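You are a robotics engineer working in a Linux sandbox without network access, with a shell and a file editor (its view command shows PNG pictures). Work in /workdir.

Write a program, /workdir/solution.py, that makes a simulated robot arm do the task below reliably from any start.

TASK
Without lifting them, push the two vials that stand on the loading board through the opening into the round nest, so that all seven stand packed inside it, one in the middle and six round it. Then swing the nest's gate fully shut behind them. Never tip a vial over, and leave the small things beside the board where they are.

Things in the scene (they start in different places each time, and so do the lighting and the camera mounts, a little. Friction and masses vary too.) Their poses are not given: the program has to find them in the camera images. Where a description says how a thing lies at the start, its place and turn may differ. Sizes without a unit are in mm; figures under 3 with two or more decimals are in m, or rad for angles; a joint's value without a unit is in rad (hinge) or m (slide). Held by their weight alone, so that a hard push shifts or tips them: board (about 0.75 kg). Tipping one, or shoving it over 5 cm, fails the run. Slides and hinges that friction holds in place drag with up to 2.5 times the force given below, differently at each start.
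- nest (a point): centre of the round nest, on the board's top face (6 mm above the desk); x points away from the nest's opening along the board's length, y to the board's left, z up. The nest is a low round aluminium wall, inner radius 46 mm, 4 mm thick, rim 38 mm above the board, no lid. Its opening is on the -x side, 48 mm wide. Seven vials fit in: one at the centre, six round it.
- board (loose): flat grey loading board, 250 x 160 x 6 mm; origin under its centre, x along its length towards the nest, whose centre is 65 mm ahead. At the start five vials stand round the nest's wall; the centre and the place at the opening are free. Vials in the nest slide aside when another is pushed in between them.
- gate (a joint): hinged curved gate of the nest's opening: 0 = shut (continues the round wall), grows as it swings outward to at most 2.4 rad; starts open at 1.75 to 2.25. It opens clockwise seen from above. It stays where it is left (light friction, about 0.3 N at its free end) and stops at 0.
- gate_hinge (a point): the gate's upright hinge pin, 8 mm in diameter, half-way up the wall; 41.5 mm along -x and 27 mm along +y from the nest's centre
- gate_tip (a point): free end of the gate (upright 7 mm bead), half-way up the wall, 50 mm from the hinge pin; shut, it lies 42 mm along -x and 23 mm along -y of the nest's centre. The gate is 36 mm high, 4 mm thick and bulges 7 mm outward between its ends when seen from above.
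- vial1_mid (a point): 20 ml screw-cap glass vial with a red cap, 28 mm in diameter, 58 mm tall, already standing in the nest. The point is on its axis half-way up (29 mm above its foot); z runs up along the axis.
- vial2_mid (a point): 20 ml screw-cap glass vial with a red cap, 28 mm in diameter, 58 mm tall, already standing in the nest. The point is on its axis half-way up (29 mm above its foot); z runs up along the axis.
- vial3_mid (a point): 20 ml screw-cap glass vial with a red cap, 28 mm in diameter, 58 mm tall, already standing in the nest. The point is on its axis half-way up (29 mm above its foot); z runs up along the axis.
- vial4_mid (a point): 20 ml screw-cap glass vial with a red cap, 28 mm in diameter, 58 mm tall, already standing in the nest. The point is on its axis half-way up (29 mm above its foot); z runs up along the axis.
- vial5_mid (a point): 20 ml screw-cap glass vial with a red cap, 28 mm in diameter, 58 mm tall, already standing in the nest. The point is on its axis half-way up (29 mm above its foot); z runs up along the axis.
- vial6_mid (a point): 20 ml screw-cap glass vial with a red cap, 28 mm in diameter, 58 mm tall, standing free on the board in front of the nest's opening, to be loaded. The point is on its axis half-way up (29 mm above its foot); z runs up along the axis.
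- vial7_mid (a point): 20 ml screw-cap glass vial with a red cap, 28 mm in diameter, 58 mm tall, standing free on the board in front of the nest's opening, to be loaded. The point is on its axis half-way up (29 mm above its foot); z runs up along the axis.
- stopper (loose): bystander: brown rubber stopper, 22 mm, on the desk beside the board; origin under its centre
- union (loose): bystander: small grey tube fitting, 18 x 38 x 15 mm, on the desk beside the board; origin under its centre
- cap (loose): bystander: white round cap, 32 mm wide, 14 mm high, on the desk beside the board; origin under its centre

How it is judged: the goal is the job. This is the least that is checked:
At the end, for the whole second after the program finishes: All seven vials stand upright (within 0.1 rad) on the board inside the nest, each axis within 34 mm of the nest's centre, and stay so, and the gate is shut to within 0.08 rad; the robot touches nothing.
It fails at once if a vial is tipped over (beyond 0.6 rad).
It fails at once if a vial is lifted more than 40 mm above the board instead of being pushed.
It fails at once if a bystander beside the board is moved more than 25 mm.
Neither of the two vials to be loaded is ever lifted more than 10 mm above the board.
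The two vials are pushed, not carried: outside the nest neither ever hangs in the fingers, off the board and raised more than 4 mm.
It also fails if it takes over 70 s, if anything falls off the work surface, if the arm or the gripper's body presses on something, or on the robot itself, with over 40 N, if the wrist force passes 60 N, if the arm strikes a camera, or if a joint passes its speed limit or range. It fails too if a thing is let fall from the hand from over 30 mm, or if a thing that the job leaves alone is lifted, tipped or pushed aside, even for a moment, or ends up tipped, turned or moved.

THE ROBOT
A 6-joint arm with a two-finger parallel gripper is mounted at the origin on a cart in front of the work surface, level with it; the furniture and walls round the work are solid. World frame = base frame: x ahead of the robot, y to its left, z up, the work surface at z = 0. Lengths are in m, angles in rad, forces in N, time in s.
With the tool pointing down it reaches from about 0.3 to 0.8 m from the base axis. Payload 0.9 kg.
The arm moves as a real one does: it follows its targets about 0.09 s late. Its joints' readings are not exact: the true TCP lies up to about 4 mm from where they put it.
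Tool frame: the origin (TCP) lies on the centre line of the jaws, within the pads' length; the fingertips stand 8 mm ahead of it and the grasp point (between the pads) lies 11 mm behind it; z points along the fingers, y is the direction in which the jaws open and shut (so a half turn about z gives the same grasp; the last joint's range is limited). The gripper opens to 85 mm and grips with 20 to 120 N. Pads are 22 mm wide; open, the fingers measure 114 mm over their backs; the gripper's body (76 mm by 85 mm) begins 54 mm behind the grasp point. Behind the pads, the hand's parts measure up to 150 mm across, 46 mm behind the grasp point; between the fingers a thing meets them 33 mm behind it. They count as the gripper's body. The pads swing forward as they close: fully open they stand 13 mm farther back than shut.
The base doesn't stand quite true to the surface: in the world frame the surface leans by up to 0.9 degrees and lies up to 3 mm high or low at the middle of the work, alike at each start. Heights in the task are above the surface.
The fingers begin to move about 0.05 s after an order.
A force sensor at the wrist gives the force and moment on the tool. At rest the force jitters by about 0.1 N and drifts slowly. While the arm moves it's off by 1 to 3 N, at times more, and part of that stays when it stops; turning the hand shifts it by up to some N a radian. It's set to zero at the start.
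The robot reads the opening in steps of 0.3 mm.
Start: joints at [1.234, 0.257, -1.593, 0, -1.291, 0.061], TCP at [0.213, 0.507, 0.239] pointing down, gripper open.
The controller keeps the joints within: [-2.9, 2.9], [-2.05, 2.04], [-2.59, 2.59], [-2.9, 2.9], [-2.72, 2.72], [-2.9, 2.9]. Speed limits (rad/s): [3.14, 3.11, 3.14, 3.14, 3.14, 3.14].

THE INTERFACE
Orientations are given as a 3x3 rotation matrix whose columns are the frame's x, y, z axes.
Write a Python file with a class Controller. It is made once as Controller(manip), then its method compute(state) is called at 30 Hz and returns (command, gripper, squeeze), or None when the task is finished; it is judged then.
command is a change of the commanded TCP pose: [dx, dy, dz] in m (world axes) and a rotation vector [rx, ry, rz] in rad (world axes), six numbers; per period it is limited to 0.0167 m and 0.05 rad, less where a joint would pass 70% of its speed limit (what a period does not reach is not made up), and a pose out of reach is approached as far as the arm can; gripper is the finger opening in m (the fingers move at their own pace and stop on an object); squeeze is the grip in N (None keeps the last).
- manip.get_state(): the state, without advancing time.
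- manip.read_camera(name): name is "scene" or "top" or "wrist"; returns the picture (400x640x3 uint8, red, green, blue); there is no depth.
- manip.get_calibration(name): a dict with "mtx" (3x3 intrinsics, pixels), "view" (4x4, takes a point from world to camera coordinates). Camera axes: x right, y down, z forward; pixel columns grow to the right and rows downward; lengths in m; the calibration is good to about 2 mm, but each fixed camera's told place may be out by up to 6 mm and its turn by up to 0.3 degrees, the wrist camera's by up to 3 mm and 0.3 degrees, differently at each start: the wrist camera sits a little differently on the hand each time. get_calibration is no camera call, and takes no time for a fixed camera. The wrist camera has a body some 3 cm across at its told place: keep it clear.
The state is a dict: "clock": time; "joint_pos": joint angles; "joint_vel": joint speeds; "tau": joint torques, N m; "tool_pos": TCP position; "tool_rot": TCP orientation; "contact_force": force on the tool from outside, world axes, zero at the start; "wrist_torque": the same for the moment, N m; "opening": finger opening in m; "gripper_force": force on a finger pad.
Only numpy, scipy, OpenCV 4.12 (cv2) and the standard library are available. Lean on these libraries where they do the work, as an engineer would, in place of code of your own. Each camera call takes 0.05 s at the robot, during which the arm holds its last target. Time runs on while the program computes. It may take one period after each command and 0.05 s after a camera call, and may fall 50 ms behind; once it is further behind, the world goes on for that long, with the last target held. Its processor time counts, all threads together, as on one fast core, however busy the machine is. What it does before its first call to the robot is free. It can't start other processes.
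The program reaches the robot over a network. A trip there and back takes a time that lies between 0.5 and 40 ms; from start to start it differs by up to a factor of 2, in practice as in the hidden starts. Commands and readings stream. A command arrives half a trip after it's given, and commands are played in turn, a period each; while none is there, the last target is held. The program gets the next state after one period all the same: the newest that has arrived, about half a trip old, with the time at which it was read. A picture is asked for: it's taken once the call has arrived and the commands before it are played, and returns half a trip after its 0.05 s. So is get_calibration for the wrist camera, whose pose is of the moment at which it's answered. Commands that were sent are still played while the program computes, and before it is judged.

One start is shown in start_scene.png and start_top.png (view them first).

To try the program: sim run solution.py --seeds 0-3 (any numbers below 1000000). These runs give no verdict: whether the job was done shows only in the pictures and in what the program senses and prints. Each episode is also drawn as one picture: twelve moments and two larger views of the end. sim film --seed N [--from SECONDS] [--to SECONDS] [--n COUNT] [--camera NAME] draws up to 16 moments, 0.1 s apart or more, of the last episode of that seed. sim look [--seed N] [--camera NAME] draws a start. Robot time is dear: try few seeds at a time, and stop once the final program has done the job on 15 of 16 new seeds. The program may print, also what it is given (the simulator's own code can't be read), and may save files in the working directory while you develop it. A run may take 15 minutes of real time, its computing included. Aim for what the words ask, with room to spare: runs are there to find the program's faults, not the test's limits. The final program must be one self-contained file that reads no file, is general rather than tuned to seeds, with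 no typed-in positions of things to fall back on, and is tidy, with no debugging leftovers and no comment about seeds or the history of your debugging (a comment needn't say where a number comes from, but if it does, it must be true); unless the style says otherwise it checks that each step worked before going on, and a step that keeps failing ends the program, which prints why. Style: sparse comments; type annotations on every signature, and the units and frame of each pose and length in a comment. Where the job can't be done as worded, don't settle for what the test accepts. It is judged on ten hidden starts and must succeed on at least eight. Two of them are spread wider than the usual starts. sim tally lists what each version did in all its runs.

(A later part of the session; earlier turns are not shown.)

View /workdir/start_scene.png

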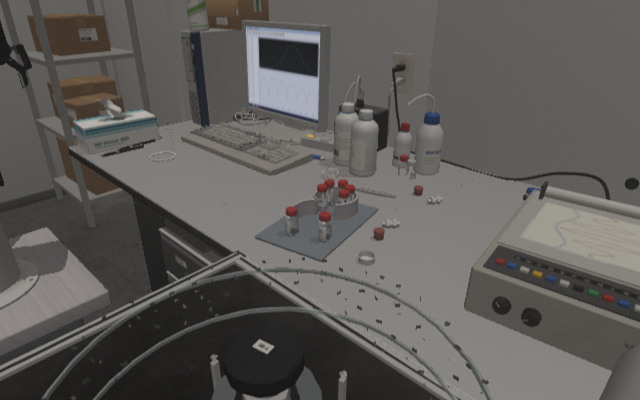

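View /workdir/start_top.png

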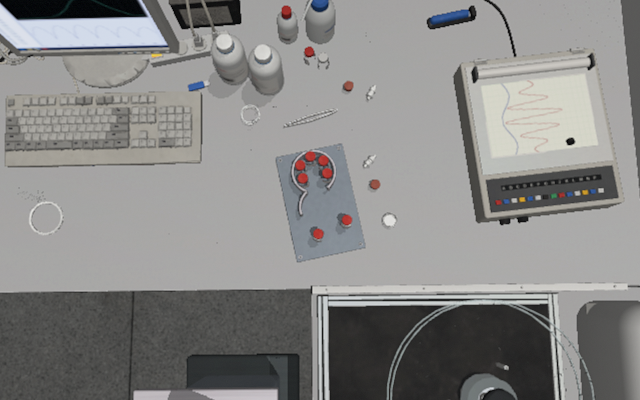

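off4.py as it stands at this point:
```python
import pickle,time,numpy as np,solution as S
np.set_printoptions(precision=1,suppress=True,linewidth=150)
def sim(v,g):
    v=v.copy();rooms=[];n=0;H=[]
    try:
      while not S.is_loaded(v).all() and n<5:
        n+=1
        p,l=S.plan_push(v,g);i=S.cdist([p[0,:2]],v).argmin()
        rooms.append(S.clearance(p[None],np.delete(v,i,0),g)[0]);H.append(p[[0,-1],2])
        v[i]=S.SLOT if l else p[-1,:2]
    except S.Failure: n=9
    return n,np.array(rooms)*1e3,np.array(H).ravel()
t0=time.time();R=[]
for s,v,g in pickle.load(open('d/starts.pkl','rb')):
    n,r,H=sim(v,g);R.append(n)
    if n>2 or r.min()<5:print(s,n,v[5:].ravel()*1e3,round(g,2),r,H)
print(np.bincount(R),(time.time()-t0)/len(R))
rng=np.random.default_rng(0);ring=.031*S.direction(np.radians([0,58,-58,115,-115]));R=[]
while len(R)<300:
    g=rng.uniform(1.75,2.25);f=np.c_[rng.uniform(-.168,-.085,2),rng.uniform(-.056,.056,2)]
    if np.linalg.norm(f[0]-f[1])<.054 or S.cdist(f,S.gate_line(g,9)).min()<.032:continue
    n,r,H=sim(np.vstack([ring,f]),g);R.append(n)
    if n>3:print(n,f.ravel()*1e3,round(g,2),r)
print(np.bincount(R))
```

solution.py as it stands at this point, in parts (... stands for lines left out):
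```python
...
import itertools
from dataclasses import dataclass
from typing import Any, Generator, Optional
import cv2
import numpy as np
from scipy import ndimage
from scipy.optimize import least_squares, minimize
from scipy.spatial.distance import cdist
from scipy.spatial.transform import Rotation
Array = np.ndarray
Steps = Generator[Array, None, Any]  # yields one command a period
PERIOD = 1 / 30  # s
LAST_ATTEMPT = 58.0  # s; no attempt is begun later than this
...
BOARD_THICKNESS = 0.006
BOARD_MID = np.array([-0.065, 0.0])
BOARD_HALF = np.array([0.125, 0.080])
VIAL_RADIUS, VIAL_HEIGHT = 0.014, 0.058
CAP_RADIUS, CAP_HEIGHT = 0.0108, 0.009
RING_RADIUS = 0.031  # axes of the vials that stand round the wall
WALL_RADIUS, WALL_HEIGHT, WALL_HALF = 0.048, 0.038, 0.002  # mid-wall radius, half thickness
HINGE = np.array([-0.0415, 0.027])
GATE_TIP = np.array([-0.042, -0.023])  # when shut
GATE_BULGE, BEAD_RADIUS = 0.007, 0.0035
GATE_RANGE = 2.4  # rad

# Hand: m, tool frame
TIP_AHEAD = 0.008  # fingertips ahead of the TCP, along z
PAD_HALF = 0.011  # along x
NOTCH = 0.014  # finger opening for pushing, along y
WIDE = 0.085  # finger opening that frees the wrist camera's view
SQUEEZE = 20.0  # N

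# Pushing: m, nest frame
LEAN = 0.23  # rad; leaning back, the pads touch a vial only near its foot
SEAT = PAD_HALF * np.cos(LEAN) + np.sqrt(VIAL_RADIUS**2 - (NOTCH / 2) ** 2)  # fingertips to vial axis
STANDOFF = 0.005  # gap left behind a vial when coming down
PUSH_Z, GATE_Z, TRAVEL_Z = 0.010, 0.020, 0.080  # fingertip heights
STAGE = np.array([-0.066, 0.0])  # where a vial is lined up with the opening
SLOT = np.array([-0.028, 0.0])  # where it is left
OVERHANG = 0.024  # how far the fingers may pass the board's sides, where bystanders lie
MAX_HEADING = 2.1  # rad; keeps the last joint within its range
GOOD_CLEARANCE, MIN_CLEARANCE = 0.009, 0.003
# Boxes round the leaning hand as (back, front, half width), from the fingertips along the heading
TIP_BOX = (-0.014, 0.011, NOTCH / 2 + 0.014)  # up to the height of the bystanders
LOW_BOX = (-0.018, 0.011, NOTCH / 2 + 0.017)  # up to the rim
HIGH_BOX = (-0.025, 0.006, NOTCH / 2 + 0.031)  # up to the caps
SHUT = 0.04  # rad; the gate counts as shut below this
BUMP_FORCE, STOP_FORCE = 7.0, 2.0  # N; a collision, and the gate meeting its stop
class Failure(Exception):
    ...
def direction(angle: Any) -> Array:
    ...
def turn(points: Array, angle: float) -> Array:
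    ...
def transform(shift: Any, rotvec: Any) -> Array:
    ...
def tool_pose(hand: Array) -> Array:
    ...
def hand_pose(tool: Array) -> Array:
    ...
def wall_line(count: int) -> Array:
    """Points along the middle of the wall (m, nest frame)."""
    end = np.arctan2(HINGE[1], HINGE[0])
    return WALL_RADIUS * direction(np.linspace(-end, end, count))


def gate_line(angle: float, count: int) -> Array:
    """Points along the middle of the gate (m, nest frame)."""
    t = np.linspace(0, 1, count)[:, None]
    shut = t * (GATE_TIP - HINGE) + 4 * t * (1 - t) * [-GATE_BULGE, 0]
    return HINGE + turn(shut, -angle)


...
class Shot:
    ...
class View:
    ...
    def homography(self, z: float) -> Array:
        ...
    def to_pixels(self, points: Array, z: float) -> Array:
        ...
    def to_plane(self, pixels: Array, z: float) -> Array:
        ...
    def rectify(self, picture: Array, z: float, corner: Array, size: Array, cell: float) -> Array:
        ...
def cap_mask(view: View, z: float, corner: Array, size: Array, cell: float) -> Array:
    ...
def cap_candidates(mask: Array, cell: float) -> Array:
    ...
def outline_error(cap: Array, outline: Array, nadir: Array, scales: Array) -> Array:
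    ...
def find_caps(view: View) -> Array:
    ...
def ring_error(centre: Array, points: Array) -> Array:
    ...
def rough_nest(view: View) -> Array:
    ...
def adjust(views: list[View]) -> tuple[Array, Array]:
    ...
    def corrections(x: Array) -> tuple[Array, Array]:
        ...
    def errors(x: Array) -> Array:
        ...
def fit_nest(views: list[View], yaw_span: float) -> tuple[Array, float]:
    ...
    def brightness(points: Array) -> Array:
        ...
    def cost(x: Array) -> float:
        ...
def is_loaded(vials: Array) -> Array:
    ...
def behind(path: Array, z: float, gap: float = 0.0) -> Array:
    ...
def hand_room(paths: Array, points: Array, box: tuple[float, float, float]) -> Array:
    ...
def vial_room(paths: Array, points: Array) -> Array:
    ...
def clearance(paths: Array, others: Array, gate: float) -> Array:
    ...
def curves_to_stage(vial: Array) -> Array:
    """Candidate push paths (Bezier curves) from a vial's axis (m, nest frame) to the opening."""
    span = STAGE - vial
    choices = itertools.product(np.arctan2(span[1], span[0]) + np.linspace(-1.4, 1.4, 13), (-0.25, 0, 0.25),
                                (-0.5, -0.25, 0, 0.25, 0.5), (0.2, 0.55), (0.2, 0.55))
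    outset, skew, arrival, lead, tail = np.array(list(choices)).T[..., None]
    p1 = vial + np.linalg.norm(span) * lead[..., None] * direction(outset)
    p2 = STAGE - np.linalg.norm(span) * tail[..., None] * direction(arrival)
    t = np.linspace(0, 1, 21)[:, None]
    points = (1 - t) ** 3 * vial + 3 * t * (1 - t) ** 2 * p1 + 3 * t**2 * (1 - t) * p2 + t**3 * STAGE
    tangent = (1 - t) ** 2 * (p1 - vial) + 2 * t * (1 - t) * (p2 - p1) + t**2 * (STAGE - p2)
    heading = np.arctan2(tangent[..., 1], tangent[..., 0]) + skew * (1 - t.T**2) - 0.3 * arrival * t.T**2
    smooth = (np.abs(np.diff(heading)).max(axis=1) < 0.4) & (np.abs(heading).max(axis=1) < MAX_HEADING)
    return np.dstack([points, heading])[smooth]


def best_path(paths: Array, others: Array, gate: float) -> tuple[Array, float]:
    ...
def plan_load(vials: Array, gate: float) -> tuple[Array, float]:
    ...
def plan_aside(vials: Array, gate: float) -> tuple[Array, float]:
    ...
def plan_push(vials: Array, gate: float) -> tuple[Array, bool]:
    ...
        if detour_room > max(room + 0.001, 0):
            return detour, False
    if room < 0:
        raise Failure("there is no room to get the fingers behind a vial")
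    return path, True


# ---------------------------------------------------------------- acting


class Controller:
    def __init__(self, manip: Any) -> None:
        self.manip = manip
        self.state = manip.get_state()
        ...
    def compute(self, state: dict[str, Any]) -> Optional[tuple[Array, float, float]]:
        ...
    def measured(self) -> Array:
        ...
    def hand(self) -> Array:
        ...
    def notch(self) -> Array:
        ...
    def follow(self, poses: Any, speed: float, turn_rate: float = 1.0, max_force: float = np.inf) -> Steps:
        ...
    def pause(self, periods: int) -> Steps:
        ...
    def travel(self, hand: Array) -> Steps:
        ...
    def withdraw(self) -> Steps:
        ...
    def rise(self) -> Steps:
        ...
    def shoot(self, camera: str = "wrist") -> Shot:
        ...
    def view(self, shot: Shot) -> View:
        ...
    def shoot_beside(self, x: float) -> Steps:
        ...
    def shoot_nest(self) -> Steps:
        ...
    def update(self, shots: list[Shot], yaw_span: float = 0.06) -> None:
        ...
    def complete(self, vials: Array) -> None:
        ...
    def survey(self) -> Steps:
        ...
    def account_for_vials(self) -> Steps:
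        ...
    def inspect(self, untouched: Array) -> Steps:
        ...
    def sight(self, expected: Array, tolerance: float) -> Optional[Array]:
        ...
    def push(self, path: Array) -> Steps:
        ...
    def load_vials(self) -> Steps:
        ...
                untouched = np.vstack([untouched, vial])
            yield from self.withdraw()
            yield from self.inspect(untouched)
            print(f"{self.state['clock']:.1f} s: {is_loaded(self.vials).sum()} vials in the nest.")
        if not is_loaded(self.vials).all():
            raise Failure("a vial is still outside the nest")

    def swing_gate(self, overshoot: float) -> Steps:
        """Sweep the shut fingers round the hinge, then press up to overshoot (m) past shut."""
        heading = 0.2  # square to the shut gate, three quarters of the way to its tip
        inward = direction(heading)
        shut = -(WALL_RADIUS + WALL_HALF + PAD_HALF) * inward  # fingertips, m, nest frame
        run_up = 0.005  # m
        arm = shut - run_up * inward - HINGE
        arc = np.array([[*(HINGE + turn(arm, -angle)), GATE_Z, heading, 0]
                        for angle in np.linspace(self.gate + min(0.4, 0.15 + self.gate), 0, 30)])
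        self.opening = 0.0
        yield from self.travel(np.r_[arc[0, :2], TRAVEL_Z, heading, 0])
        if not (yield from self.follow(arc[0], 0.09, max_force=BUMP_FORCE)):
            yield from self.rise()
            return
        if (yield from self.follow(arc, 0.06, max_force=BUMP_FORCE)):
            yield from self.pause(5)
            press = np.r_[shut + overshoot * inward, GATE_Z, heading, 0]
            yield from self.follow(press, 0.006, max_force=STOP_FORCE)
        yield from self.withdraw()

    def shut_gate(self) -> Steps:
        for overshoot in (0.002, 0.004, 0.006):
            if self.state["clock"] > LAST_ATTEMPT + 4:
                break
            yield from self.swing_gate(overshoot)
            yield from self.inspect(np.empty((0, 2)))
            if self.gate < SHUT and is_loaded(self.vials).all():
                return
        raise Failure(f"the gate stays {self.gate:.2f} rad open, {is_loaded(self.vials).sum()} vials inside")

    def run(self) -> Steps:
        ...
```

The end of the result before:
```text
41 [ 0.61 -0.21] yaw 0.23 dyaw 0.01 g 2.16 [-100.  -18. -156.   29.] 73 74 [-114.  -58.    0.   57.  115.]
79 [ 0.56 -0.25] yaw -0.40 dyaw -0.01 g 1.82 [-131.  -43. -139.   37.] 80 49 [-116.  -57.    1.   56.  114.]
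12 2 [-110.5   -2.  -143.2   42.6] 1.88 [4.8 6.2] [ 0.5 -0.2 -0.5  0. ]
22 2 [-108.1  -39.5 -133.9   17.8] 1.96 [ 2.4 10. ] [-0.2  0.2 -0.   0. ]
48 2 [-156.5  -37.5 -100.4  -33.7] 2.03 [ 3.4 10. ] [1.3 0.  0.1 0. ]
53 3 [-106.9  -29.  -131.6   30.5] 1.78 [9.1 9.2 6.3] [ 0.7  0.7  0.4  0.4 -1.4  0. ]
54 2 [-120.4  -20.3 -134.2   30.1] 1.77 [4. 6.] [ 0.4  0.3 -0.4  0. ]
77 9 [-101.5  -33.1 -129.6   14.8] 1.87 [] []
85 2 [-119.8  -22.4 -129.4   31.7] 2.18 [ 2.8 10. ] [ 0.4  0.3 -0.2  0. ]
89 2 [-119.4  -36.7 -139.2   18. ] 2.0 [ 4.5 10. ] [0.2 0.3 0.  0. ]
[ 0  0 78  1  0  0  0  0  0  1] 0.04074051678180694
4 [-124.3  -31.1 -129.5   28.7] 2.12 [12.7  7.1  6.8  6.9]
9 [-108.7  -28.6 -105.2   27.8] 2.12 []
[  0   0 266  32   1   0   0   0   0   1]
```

```bash
cd /workdir; cat > e.py <<'E'
s=open('/workdir/solution.py').read()
def rep(a,b):
    global s
    assert s.count(a)==1,a
    s=s.replace(a,b)
    open('/workdir/solution.py','w').write(s)
E
python3 - <<'E'
from e import rep
rep("(-0.5, -0.25, 0, 0.25, 0.5)","(-0.5, -0.25, 0, 0.25, 0.5, 0.75)")
rep("""    p2 = STAGE - np.l""","""    end = STAGE - arrival[..., None] * [0, 0.012]  # a slanting arrival stops short of the centre line
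    p2 = end - np.l""")
rep("t**3 * STAGE","t**3 * end")
rep("(STAGE - p2)","(end - p2)")
E
python3 off4.py
cat > devtail.py <<'E'

import pickle, os, time
np.set_printoptions(precision=1,suppress=True,linewidth=170)
_C=Controller
class Controller(_C):
    def __init__(s,m):
        s.shots=[];s.tr=[];super().__init__(m)
    def compute(s,st):
        r=super().compute(st)
        s.tr.append(np.r_[st['clock'],s.hand(),hand_pose(np.linalg.inv(s.nest)@s.measured()),st['contact_force']@s.nest[:3,:3],st['joint_pos']])
        if r is None:
            pickle.dump((s.shots,np.array(s.tr)),open('d/run_%d.pkl'%int(time.time()*10),'wb'))
        return r
    def shoot(s,camera='wrist'):
        sh=super().shoot(camera);s.shots.append((sh.image,sh.mtx,sh.pose,s.nest.copy(),s.mount.copy()));return sh
    def update(s,shots,yaw_span=0.06):
        n=s.nest.copy();super().update(shots,yaw_span);d=np.linalg.inv(n)@s.nest
        if yaw_span>.1:print('mount',s.mount[:3,3]*1e3,Rotation.from_matrix(s.mount[:3,:3]).as_rotvec()*1e3,'nest',s.nest[:3,3]*1e3,'n',s.nest[:2,2]*1e3)
        print('%.1f upd'%s.state['clock'],d[:2,3]*1e3,'yaw %.3f gate %.3f'%(d[1,0],s.gate),(s.vials.ravel()*1e3).round().astype(int))
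    def sight(s,e,t):
        r=super().sight(e,t);print('%.1f sight'%s.state['clock'],e*1e3,None if r is None else (r-e)*1e3,'h %.2f'%s.hand()[3]);return r
    def follow(s,*a,**k):
        r=yield from super().follow(*a,**k)
        if not r:print('%.1f force stop'%s.state['clock'],s.hand()[:3]*1e3,s.state['contact_force'])
        return r
E
cat solution.py devtail.py > dev.py; sim run dev.py --seeds 1
```

```text
77 2 [-101.5  -33.1 -129.6   14.8] 1.87 [ 3.7 10. ] [0.5 0.5 0.  0. ]
[ 0  0 80] 0.02629415988922119
[  0   0 277  23]
seed 1: ran (40.62 s, 0.28 s of it while the program computed)
  peaks (forces smoothed over 0.04 s; joint_speed as a share of its limit): {'wrist_N': 2.13, 'joint_speed': 0.39}
  printed:
    mount [ 2.7 -2.3  0. ] [-5.5 -3.2 12.8] nest [586.8 -59.1   9.3] n [-1.6 -0.9]
    7.4 upd [ 3.2 -5.9] yaw 0.022 gate 1.943 [ -14  -27   16  -27   31   -1   16   26  -13   28 -144   54 -157  -34]
    9.2 sight [-144.3   53.7] [-1.6 -0. ] h -0.58
    13.3 sight [-66.   0.] [-0.2 -1.2] h 0.00
    17.0 upd [-0.3 -0.2] yaw -0.001 gate 1.941 [-14 -27  16 -27  31  -1 -29   1  17  26 -12  28]
    17.0 s: 6 vials in the nest.
    18.3 sight [-157.   -34.1] [ 0.6 -0.3] h 0.11
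    22.3 sight [-66.   0.] [ 1.2 -0.9] h 0.00
    25.9 upd [0. 0.] yaw 0.001 gate 1.942 [-14 -27  16 -27  31  -1 -30   0  -3   1  16  26 -12  28]
    25.9 s: 7 vials in the nest.
    31.1 force stop [-61.5 -12.5  20. ] [-0.9 -2.3  0.5]
    33.4 upd [ 0.5 -0.2] yaw -0.009 gate 0.055 [-14 -27  15 -26  31  -1 -31   0  -4   2  16  26 -13  28]
    37.0 force stop [-60.8 -12.3  20. ] [-1.1 -2.1  0.8]
    39.2 upd [-0. -0.] yaw -0.008 gate 0.033 [-14 -27  16 -26 -31   0  30   0  -4   2  15  26 -14  28]
    Done: gate at 0.033 rad, all seven vials within 31.4 mm of the centre.
seed 1 drawn, picture: /workdir/pics/film_3_1.png
1 run
```

View /workdir/pics/film_3_1.png

```bash
cd /workdir; cat > show.py <<'E'
import pickle,glob,sys,cv2,numpy as np,solution as S
np.set_printoptions(precision=1,suppress=True,linewidth=170)
def load(k): return pickle.load(open(sorted(glob.glob('d/run_*'))[k],'rb'))
def tile(sh,sc=.0004):
    im,K,P,n,m=sh;v=S.View(im,K,np.linalg.inv(n)@P@m);co=np.array([-.12,-.07])
    o=v.rectify(im[...,::-1].copy(),.038,co,np.array([.18,.14]),sc)
    try:
        d,g=S.fit_nest([v],.06)
        for p in np.vstack([S.wall_line(25),S.gate_line(g,7)]):
            cv2.circle(o,tuple(((d[:2,:2]@p+d[:2,3]-co)/sc).round().astype(int)),1,(255,0,0),-1)
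    except S.Failure: g=-1
    o=o[::-1].copy();cv2.putText(o,'%.3f'%g,(5,20),0,.6,(0,255,255));return o
if __name__=='__main__':
    sh,tr=load(int(sys.argv[1]))
    T=[tile(s) for s in sh[3:]];T+= [T[0]*0]*(-len(T)%4)
    cv2.imwrite('m.png',np.vstack([np.hstack(T[i:i+4]) for i in range(0,len(T),4)]))
E
python3 show.py -1; python3 -c "
from show import *
sh,tr=load(-1)
for a,b,k in ((13.3,15.5,4),(29.8,31.6,2),(35.8,37.6,2)):
  for r in tr[(tr[:,0]>a)&(tr[:,0]<b)][::k]:print('%.2f'%r[0],r[1:4]*1e3,r[6:9]*1e3,r[11:14])
  print()
print(tr[:,14:].min(0),tr[:,14:].max(0))
"
```

View /workdir/m.png

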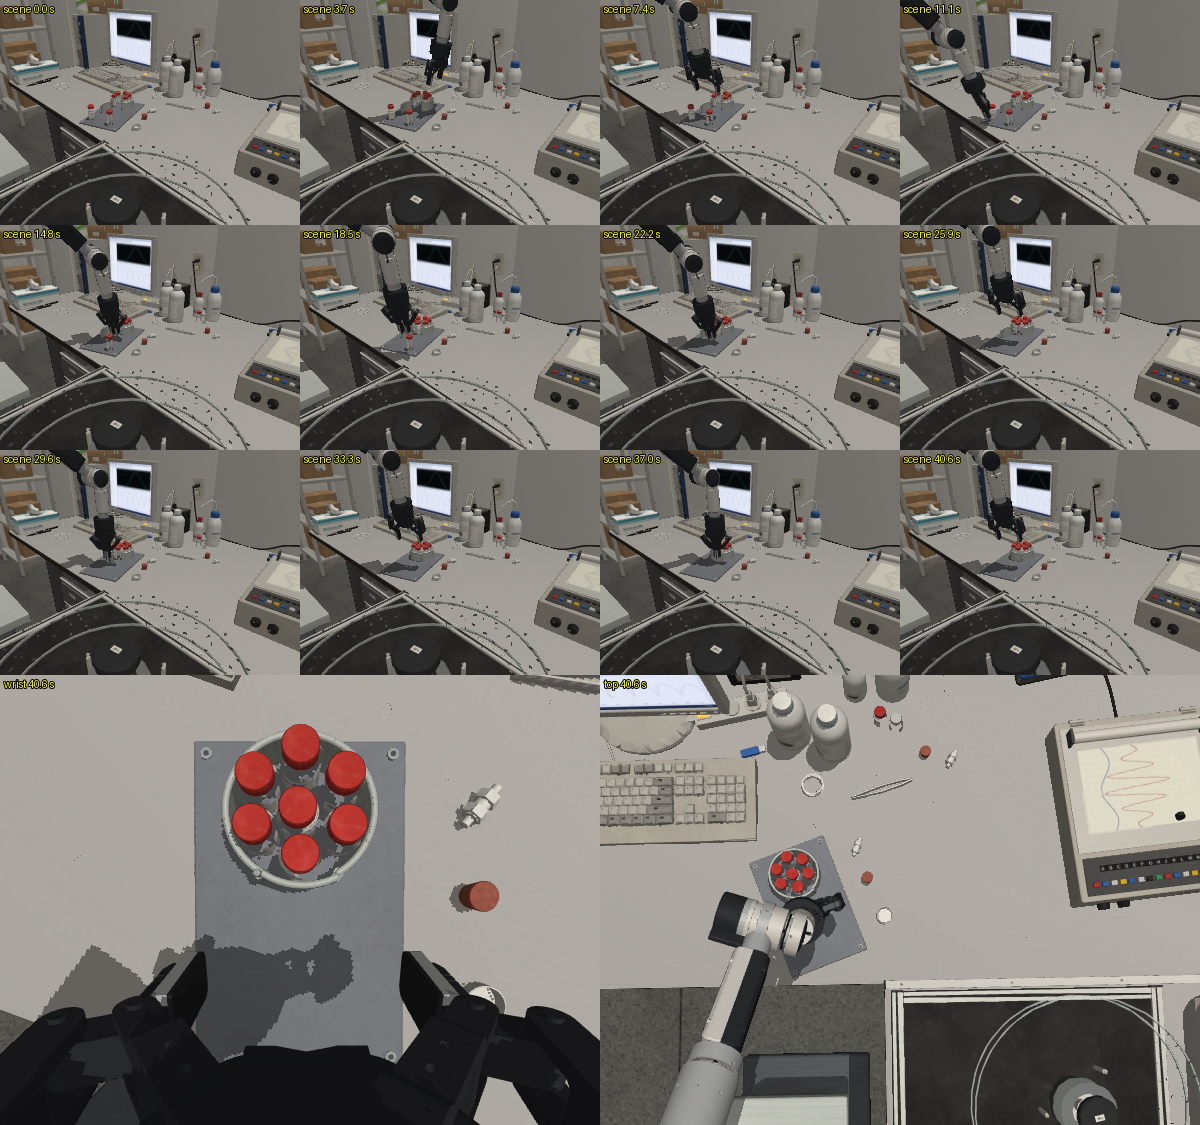

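```text
13.39 [-88.8   0.   10. ] [-88.9  -0.1  10.1] [-1.1  0.4 -0. ]
13.53 [-85.9   0.1  10. ] [-88.9  -0.   10.1] [-1.2  0.4 -0.3]
13.66 [-82.    0.2  10. ] [-86.1  -0.9  11.3] [-0.8 -0.   0.1]
13.79 [-78.    0.3  10. ] [-81.6  -0.2  11.1] [-0.8  0.2 -0.5]
13.93 [-74.1   0.5  10. ] [-77.7   0.4  10.7] [-1.2  0.4 -0.5]
14.06 [-70.2   0.6  10. ] [-73.7   0.7  10.6] [-1.   0.3  0.1]
14.19 [-66.3   0.7  10. ] [-69.7   0.9  10.6] [-0.6 -0.1  0.4]
14.32 [-62.4   0.8  10. ] [-65.8   1.   10.6] [-1.3  0.4  0. ]
14.46 [-58.4   1.   10. ] [-61.9   1.1  10.6] [-1.2  0.7 -0.5]
14.59 [-54.5   1.1  10. ] [-58.    1.2  10.5] [-0.8  0.6 -0.3]
14.72 [-51.    1.2  10. ] [-54.1   1.3  10.5] [-1.1  0.2  0.1]
14.86 [-50.6   1.2  10. ] [-50.7   1.5  10.5] [-0.8  0.4  0. ]
14.99 [-53.1   1.2  10. ] [-50.3   1.6  10.4] [-1.2  0.6 -0.1]
15.12 [-55.6   1.2  10. ] [-51.1   1.9  10. ] [-0.9  0.1  0.3]
15.26 [-55.6   1.2  10.4] [-54.7   2.6   9.4] [-0.9  0.5 -0.8]
15.39 [-55.6   1.2  18.2] [-55.1   1.9  10.6] [-0.9  0.2 -0.5]

29.83 [-78.6  -0.8  20. ] [-82.5   5.6  20.6] [-0.9  1.   0.1]
29.90 [-76.1  -3.8  20. ] [-80.5   2.3  20.5] [-0.8  1.1 -0.3]
29.97 [-73.4  -6.6  20. ] [-78.2  -1.   20.5] [-0.7  1.3  0.3]
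30.03 [-70.4  -9.2  20. ] [-75.7  -4.   20.5] [-1.1  0.9 -0. ]
30.10 [-67.3 -11.5  20. ] [-72.9  -6.8  20.5] [-1.4  0.9 -0.1]
30.17 [-65.2 -12.8  20. ] [-69.9  -9.4  20.5] [-1.3  0.8 -0.3]
30.23 [-64.7 -13.1  20. ] [-66.9 -11.5  20.5] [-1.   0.7  0.1]
30.30 [-64.7 -13.1  20. ] [-65.  -12.8  20.3] [-1.   0.6  0.3]
30.37 [-64.7 -13.1  20. ] [-64.5 -13.1  20.2] [-1.1  0.6  0.4]
30.43 [-64.7 -13.1  20. ] [-64.5 -13.1  20.2] [-0.9  0.5  0.2]
30.50 [-64.7 -13.1  20. ] [-64.5 -13.1  20.2] [-0.9  0.7  0.2]
30.57 [-64.4 -13.1  20. ] [-64.5 -13.1  20.2] [-0.9  0.6  0.2]
30.63 [-64. -13.  20.] [-64.5 -13.1  20.2] [-0.8  0.6  0.2]
30.70 [-63.6 -12.9  20. ] [-64.5 -13.1  20.3] [-0.8  0.7 -0.3]
30.77 [-63.3 -12.8  20. ] [-64.4 -13.1  20.5] [-1.5  0.7 -0.9]
30.83 [-62.9 -12.7  20. ] [-64.  -13.3  20.8] [-1.3  0.2 -0.5]
30.90 [-62.5 -12.7  20. ] [-63.5 -13.5  21. ] [-1.4  0.1 -0.7]
30.97 [-62.1 -12.6  20. ] [-63.2 -13.6  21. ] [-1.1  0.4 -0.3]
31.03 [-61.7 -12.5  20. ] [-62.9 -13.7  21. ] [-1.5  0.2  0.4]
31.10 [-61.5 -12.5  20. ] [-62.3 -13.7  21. ] [-1.7 -1.8  0.5]
31.17 [-62.1 -12.6  20. ] [-61.8 -13.6  20.9] [-1.9 -1.5  0.5]
31.23 [-64. -13.  20.] [-61.5 -13.3  20.8] [-1.9 -1.2  0.5]
31.30 [-65.9 -13.4  20. ] [-61.5 -13.2  20.8] [-1.8 -1.5  0.3]
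31.37 [-66.4 -13.5  20. ] [-62.1 -12.9  20.4] [-0.1 -0.   0.8]
31.43 [-66.4 -13.5  20. ] [-64.1 -11.9  19.4] [-0.9  0.3  0.5]
31.50 [-66.4 -13.5  20.4] [-65.4 -11.5  19.2] [-0.9  0.   0.1]
31.57 [-66.4 -13.5  22.7] [-65.6 -11.7  19.5] [-0.7  0.2  0. ]

35.83 [-67.  -11.7  20. ] [-72.8  -6.3  19.6] [-0.8  0.9 -0.2]
35.89 [-65.1 -12.9  20. ] [-69.4  -8.1  19.9] [-1.  -0.1  0.3]
35.96 [-64.7 -13.1  20. ] [-66.2  -9.8  20. ] [-0.6  0.1  0.7]
36.02 [-64.7 -13.1  20. ] [-64.3 -11.   19.8] [-0.4 -0.   0.1]
36.09 [-64.7 -13.1  20. ] [-64.  -11.5  19.7] [-0.6  0.3 -0.3]
36.16 [-64.7 -13.1  20. ] [-64.3 -11.8  19.8] [-0.7  0.3 -0.1]
36.23 [-64.7 -13.1  20. ] [-64.5 -12.1  19.8] [-0.8  0.3 -0. ]
36.29 [-64.4 -13.1  20. ] [-64.6 -12.3  19.9] [-0.7  0.5  0.2]
36.36 [-64. -13.  20.] [-64.5 -12.5  20. ] [-0.8  0.3  0.1]
36.42 [-63.6 -12.9  20. ] [-64.3 -12.6  20.2] [-0.6 -0.   0.2]
36.49 [-63.2 -12.8  20. ] [-63.9 -12.9  20.6] [-0.6  0.  -0.1]
36.56 [-62.9 -12.7  20. ] [-63.4 -13.1  20.9] [-0.5  0.2 -0.4]
36.62 [-62.5 -12.7  20. ] [-63.1 -13.3  21.1] [-0.6  0.1  0. ]
36.69 [-62.1 -12.6  20. ] [-62.9 -13.4  21.1] [-0.6 -0.2  0.2]
36.76 [-61.7 -12.5  20. ] [-62.7 -13.5  20.9] [-0.7 -0.   0. ]
36.83 [-61.3 -12.4  20. ] [-62.5 -13.6  20.7] [-0.7  0.  -0.2]
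36.89 [-60.9 -12.4  20. ] [-62.2 -13.6  20.7] [-1.1 -0.1  0.1]
36.96 [-60.8 -12.3  20. ] [-61.8 -13.4  20.6] [-1.8 -1.5  0.8]
37.02 [-61.3 -12.4  20. ] [-61.4 -13.2  20.6] [-1.8 -1.7  0.5]
37.09 [-63.2 -12.8  20. ] [-61.2 -13.   20.6] [-2.1 -1.7  0.5]
37.16 [-65.1 -13.2  20. ] [-61.1 -12.9  20.6] [-2.  -1.5  0.3]
37.23 [-65.7 -13.3  20. ] [-61.6 -12.7  20.2] [-0.3 -0.3  0.3]
37.29 [-65.7 -13.3  20. ] [-63.6 -11.7  19.4] [-0.3  0.2  0. ]
37.36 [-65.7 -13.3  20.4] [-64.6 -11.5  19.2] [-0.6  0.4  0. ]
37.42 [-65.7 -13.3  22.7] [-64.7 -11.8  19.6] [-0.2  0.4  0. ]
37.49 [-65.7 -13.3  28.1] [-64.7 -12.2  20.5] [-0.4  0.3 -0.4]
37.56 [-65.7 -13.3  36.2] [-64.6 -12.7  22.9] [ 0.   0.6 -0.6]

[-0.4 -0.1 -2.4 -0.1 -1.3 -2.4] [ 1.2  0.6 -1.4  0.3 -0.4  0.2]
```

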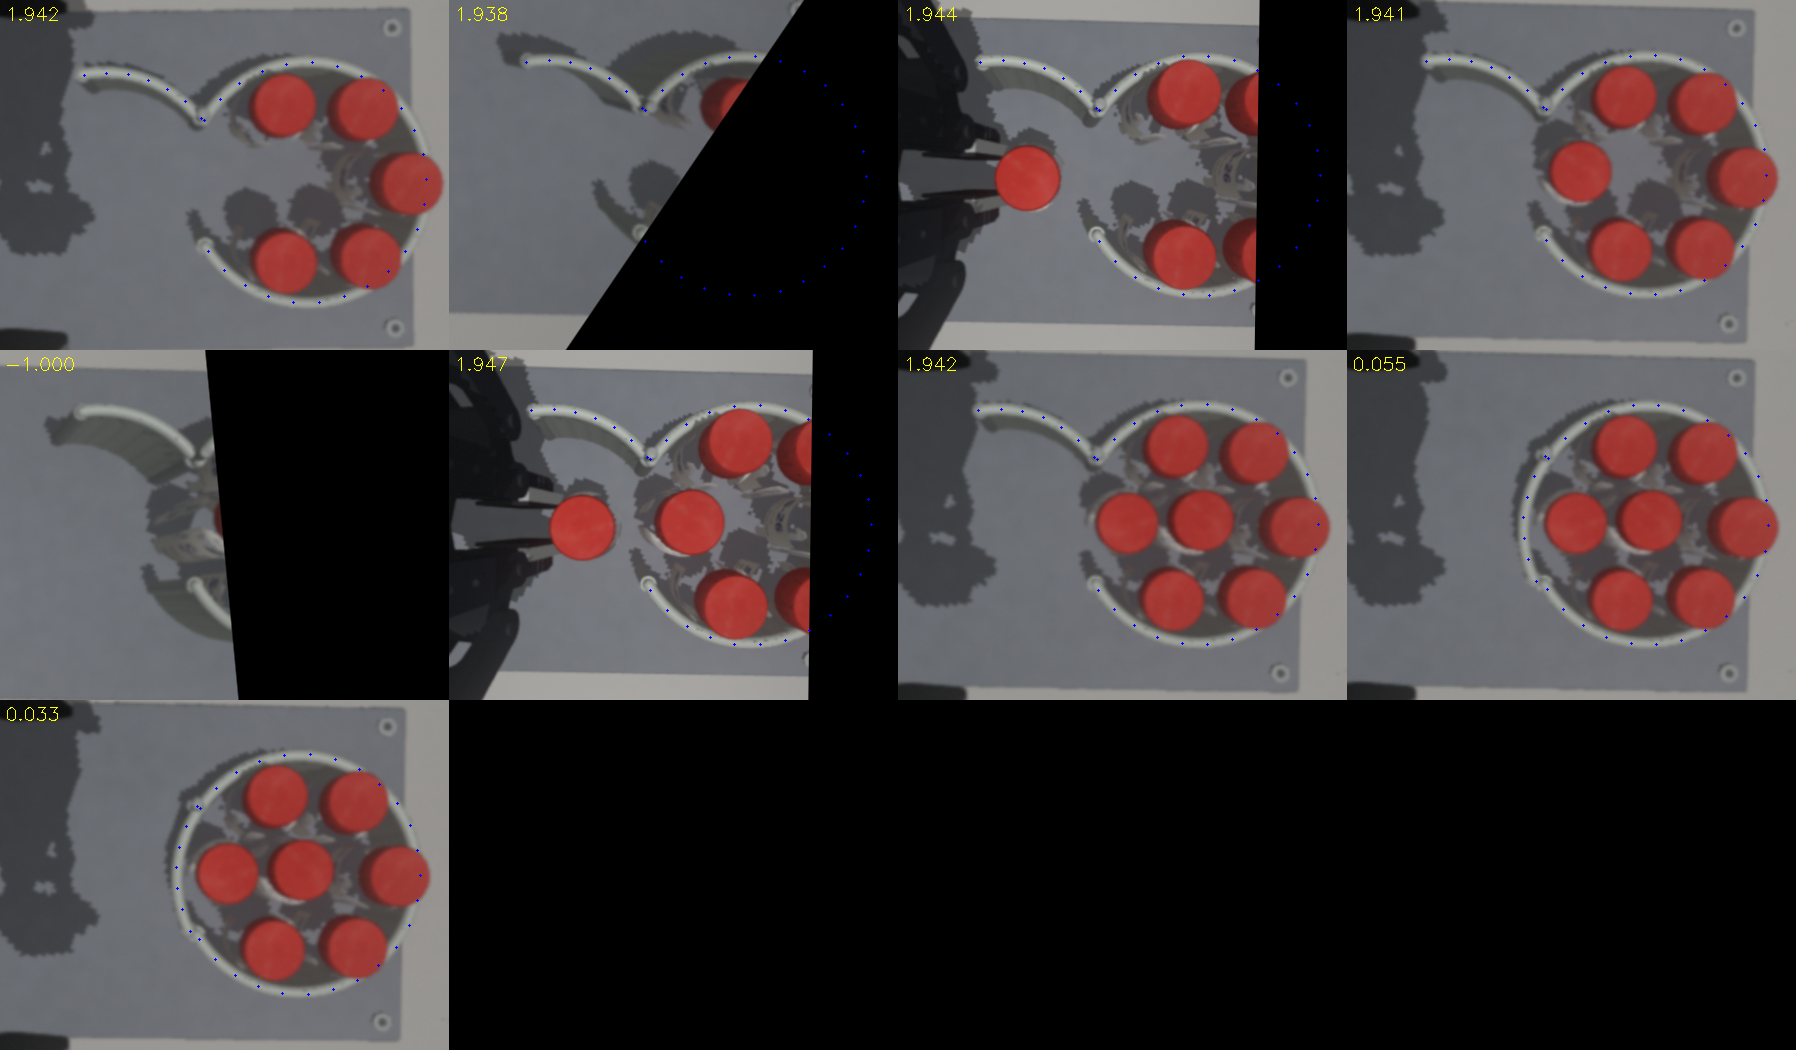

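```bash
cd /workdir; cat > z.py <<'E'
from show import *
from scipy import ndimage
sh,tr=load(int(sys.argv[1]));T=[]
ref=sh[-3]
for s in sh[-3:]:
    im,K,P,n,m=s;v=S.View(im,K,np.linalg.inv(ref[3])@P@m)
    T.append(v.rectify(im[...,::-1].copy(),.038,np.array([-.07,-.06]),np.array([.085,.12]),.00015)[::-1])
    g=im[...,1].astype('f4');r=np.arange(.044,.056,.0001);o=[]
    for a in range(120,250,10):
        px=v.to_pixels(r[:,None]*S.direction(np.radians(a)),.038);p=ndimage.map_coordinates(g,px.T[::-1],order=3);w=np.maximum(p-(p.max()-20),0);o.append((w*r).sum()/w.sum()*1e3)
    print(np.array(o))
    for c in ([.05,.07],[.05,-.07]):
        o=v.rectify(g,0,np.array(c)-.008,np.array([.016,.016]),.0001);o=cv2.GaussianBlur(o,None,8)-cv2.GaussianBlur(o,None,25);print(np.array(np.unravel_index(o[40:120,40:120].argmin(),(80,80)))[::-1]/10-4,end=' ')
    print()
cv2.imwrite('m.png',np.hstack(T))
E
python3 z.py -1
```

View /workdir/m.png

```text
[47.6 47.3 47.2 48.8 52.9 52.2 50.5 50.  53.1 48.3 47.5 47.5 47.6]
[ 1.8 -0.8] [-1.7 -0.6] 
[47.7 47.3 47.3 47.5 48.1 48.6 49.1 49.7 50.1 47.6 47.5 47.5 47.6]
[ 1.6 -0.8] [-1.7 -0.7] 
[47.6 47.3 47.3 47.4 47.8 48.2 48.5 48.8 49.1 46.9 47.5 47.5 47.6]
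[ 1.7 -0.7] [-1.8 -0.6]
```

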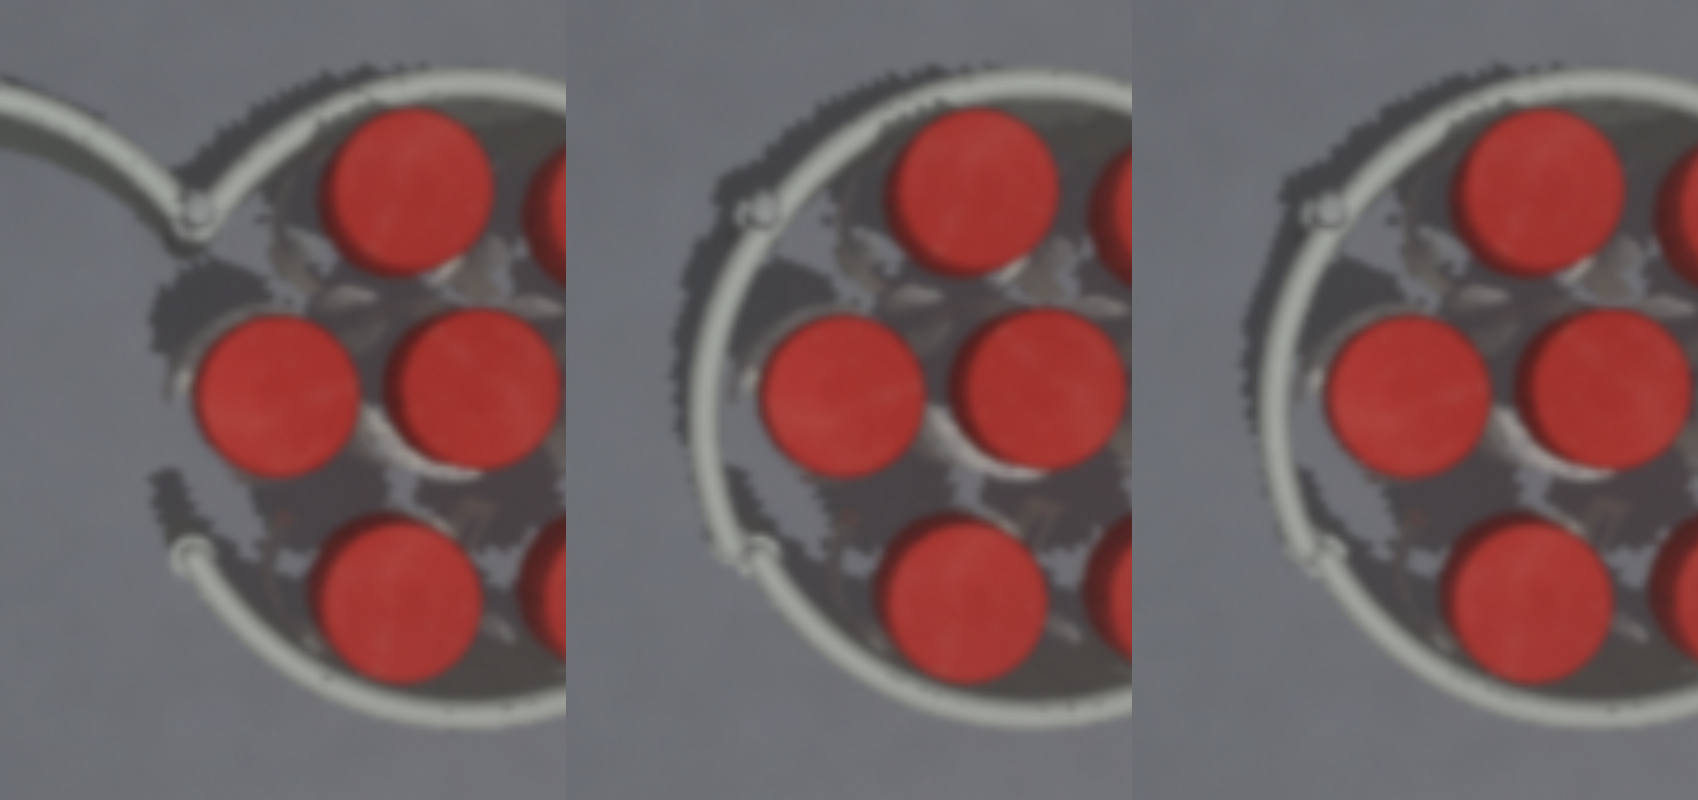

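```bash
cd /workdir; python3 - <<'E'
from e import rep
rep('''    end = np.arctan2(HINGE[1], HINGE[0])
    return WALL_RADIUS * direction(np.linspace(-end, end, count))
''','''    return WALL_RADIUS * direction(np.linspace(-WALL_END, WALL_END, count))
''')
rep('''    t = np.linspace(0, 1, count)[:, None]
    shut = t * (GATE_TIP - HINGE) + 4 * t * (1 - t) * [-GATE_BULGE, 0]
    return HINGE + turn(shut, -angle)
''','''    shut = WALL_RADIUS * direction(np.linspace(WALL_END, 2 * np.pi - WALL_END, count))
    return HINGE + turn(shut - HINGE, -angle)
''')
rep('''GATE_TIP = np.array([-0.042, -0.023])  # when shut
GATE_BULGE, BEAD_RADIUS = 0.007, 0.0035
''','''BEAD_RADIUS = 0.0035  # at the ends of wall and gate
WALL_END = np.radians(150)  # rad, either side of x
''')
rep("SLOT = np.array([-0.028","SLOT = np.array([-0.027")
rep("7.0, 2.0","7.0, 4.0")
rep("[0, 0.012]","[0, 0.010]")
import e
a=e.s.index('    def swing_gate');b=e.s.index('    def shut_gate')
rep(e.s[a:b],'''    def swing_gate(self, overshoot: float) -> Steps:
        """Sweep the shut fingers round the hinge until the gate stops, at most overshoot (rad) past shut."""
        run_up = 0.1  # rad, taken slowly
        sweep = gate_sweep(self.gate + min(0.5, 0.25 + self.gate), run_up)
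        self.opening = 0.0
        yield from self.travel(np.r_[sweep[0, :2], TRAVEL_Z, sweep[0, 3:]])
        if not (yield from self.follow(sweep[0], 0.09, max_force=BUMP_FORCE)):
            yield from self.rise()
            return
        if (yield from self.follow(sweep, 0.06, max_force=BUMP_FORCE)):
            yield from self.pause(5)
            yield from self.follow(gate_sweep(run_up, -overshoot), 0.006, max_force=STOP_FORCE)
            yield from self.pause(4)
        yield from self.withdraw()

''')
rep("(0.002, 0.004, 0.006)","(0.06, 0.1, 0.14)")
rep('''# ---------------------------------------------------------------- acting''','''def gate_sweep(start: float, end: float) -> Array:
    """Hand poses that follow the gate's outer face from one gate angle to another."""
    heading = 0.2  # square to the shut gate, three quarters of the way to its tip
    arm = -(WALL_RADIUS + WALL_HALF + PAD_HALF) * direction(heading) - HINGE
    return np.array([[*(HINGE + turn(arm, -angle)), GATE_Z, heading, 0] for angle in np.linspace(start, end, 30)])


# ---------------------------------------------------------------- acting''')
E
python3 off4.py; cat solution.py devtail.py > dev.py; sim run dev.py --seeds 77,41,20
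```

```text
77 2 [-101.5  -33.1 -129.6   14.8] 1.87 [ 2.4 11. ] [0.5 0.5 0.  0. ]
[ 0  0 80] 0.02775781452655792
9 [-108.7  -28.6 -105.2   27.8] 2.12 []
[  0   0 273  26   0   0   0   0   0   1]
seed 77: ran (34.39 s, 0.27 s of it while the program computed)
  peaks (forces smoothed over 0.04 s; joint_speed as a share of its limit): {'wrist_N': 3.15, 'joint_speed': 0.42}
  printed:
    mount [ 1.2 -1.3  0. ] [-2.1 -2.1  7.6] nest [ 638.8 -232.7    9.4] n [-2.7 -2.2]
    7.9 upd [-1.5 -3. ] yaw 0.002 gate 1.903 [-104  -35  -13  -28   16  -25   30    1 -133   13   16   26  -14   28]
    9.6 sight [-104.   -35.3] [ 0.1 -0.2] h 0.52
    12.6 sight [-66.   -7.5] [-0.6  0.4] h 0.52
    16.5 upd [-0.2 -0.4] yaw 0.005 gate 1.921 [ -14  -28   16  -25  -27    0   30    1 -133   14   17   26  -14   28]
    16.5 s: 6 vials in the nest.
    17.8 sight [-133.3   14.4] [0.1 0.2] h 0.04
    21.1 sight [-66.   0.] [0.  1.1] h 0.00
    24.8 upd [0.1 0. ] yaw 0.002 gate 1.925 [-14 -28  16 -25 -28  -1  -1   0  30   1  17  26 -14  28]
    24.8 s: 7 vials in the nest.
    33.0 upd [ 1.9 -0.8] yaw 0.010 gate -0.008 [-14 -27  15 -25 -28  -1  -1   0  30   0  17  26 -13  28]
    Done: gate at -0.008 rad, all seven vials within 31.4 mm of the centre.
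seed 41: ran (35.06 s, 0.28 s of it while the program computed)
  peaks (forces smoothed over 0.04 s; joint_speed as a share of its limit): {'wrist_N': 2.38, 'joint_speed': 0.36}
  printed:
    mount [1.  0.9 0.1] [ 0.1 -5.7 11. ] nest [ 659.3 -206.    11.7] n [-2.3 -1.5]
    7.9 upd [ 6.3 -1.5] yaw 0.024 gate 2.168 [ -13  -27   16  -26 -102  -18   30    0   16   26  -14   27 -160   30]
    9.6 sight [-102.1  -18.2] [-0.2 -0.5] h 0.45
    12.7 sight [-66.   0.] [0.5 0.2] h 0.00
    16.4 upd [-0.1 -0.3] yaw -0.002 gate 2.164 [-13 -27  16 -26 -28   0  30   0  16  26 -14  28]
    16.4 s: 6 vials in the nest.
    17.7 sight [-159.8   29.9] [ 0.1 -0.7] h -0.06
    21.6 sight [-66.   0.] [0.5 1. ] h 0.00
    25.4 upd [ 0. -0.] yaw 0.000 gate 2.163 [-13 -27  16 -26 -29  -1  30   0  -2   1  16  26 -14  28]
    25.4 s: 7 vials in the nest.
    33.7 upd [ 1.7 -1. ] yaw 0.009 gate -0.015 [-13 -27  15 -26 -29  -1  30   0  -2   1  16  26 -13  28]
    Done: gate at -0.015 rad, all seven vials within 30.8 mm of the centre.
seed 20: ran (35.19 s, 0.26 s of it while the program computed)
  peaks (forces smoothed over 0.04 s; joint_speed as a share of its limit): {'wrist_N': 2.44, 'joint_speed': 0.38}
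  printed:
    mount [ 0.5 -0.1  0. ] [-0.1 -3.3 11.1] nest [ 571.6 -292.9    9.7] n [-0.4 -1.9]
    8.0 upd [2.9 7.5] yaw 0.042 gate 1.951 [-112  -33  -13  -27   16  -26   30    0   17   27  -14   28 -154   18]
    9.6 sight [-111.7  -33.5] [-0.1 -0.4] h 0.38
    13.2 sight [-66.   0.] [0.3 0.4] h 0.00
    16.9 upd [ 0.2 -0.1] yaw -0.007 gate 1.926 [-13 -27  16 -26 -29  -1  30   0  16  27 -14  27]
    16.9 s: 6 vials in the nest.
    18.2 sight [-154.    17.7] [ 0.  -1.2] h 0.05
    21.9 sight [-66.   0.] [-1.  -0.8] h 0.00
    25.7 upd [-0. -0.] yaw -0.001 gate 1.925 [-13 -27  16 -26  -1  -1  30   0 -28   1  16  27 -14  27]
    25.7 s: 7 vials in the nest.
    33.8 upd [ 1.6 -0.9] yaw 0.003 gate 0.002 [-13 -27  16 -26  -1  -1  30   0 -28   1  16  27 -14  27]
    Done: gate at 0.002 rad, all seven vials within 31.2 mm of the centre.
seed 20 drawn, picture: /workdir/pics/film_6_20.png
seed 41 drawn, picture: /workdir/pics/film_6_41.png
seed 77 drawn, picture: /workdir/pics/film_6_77.png
3 run
```

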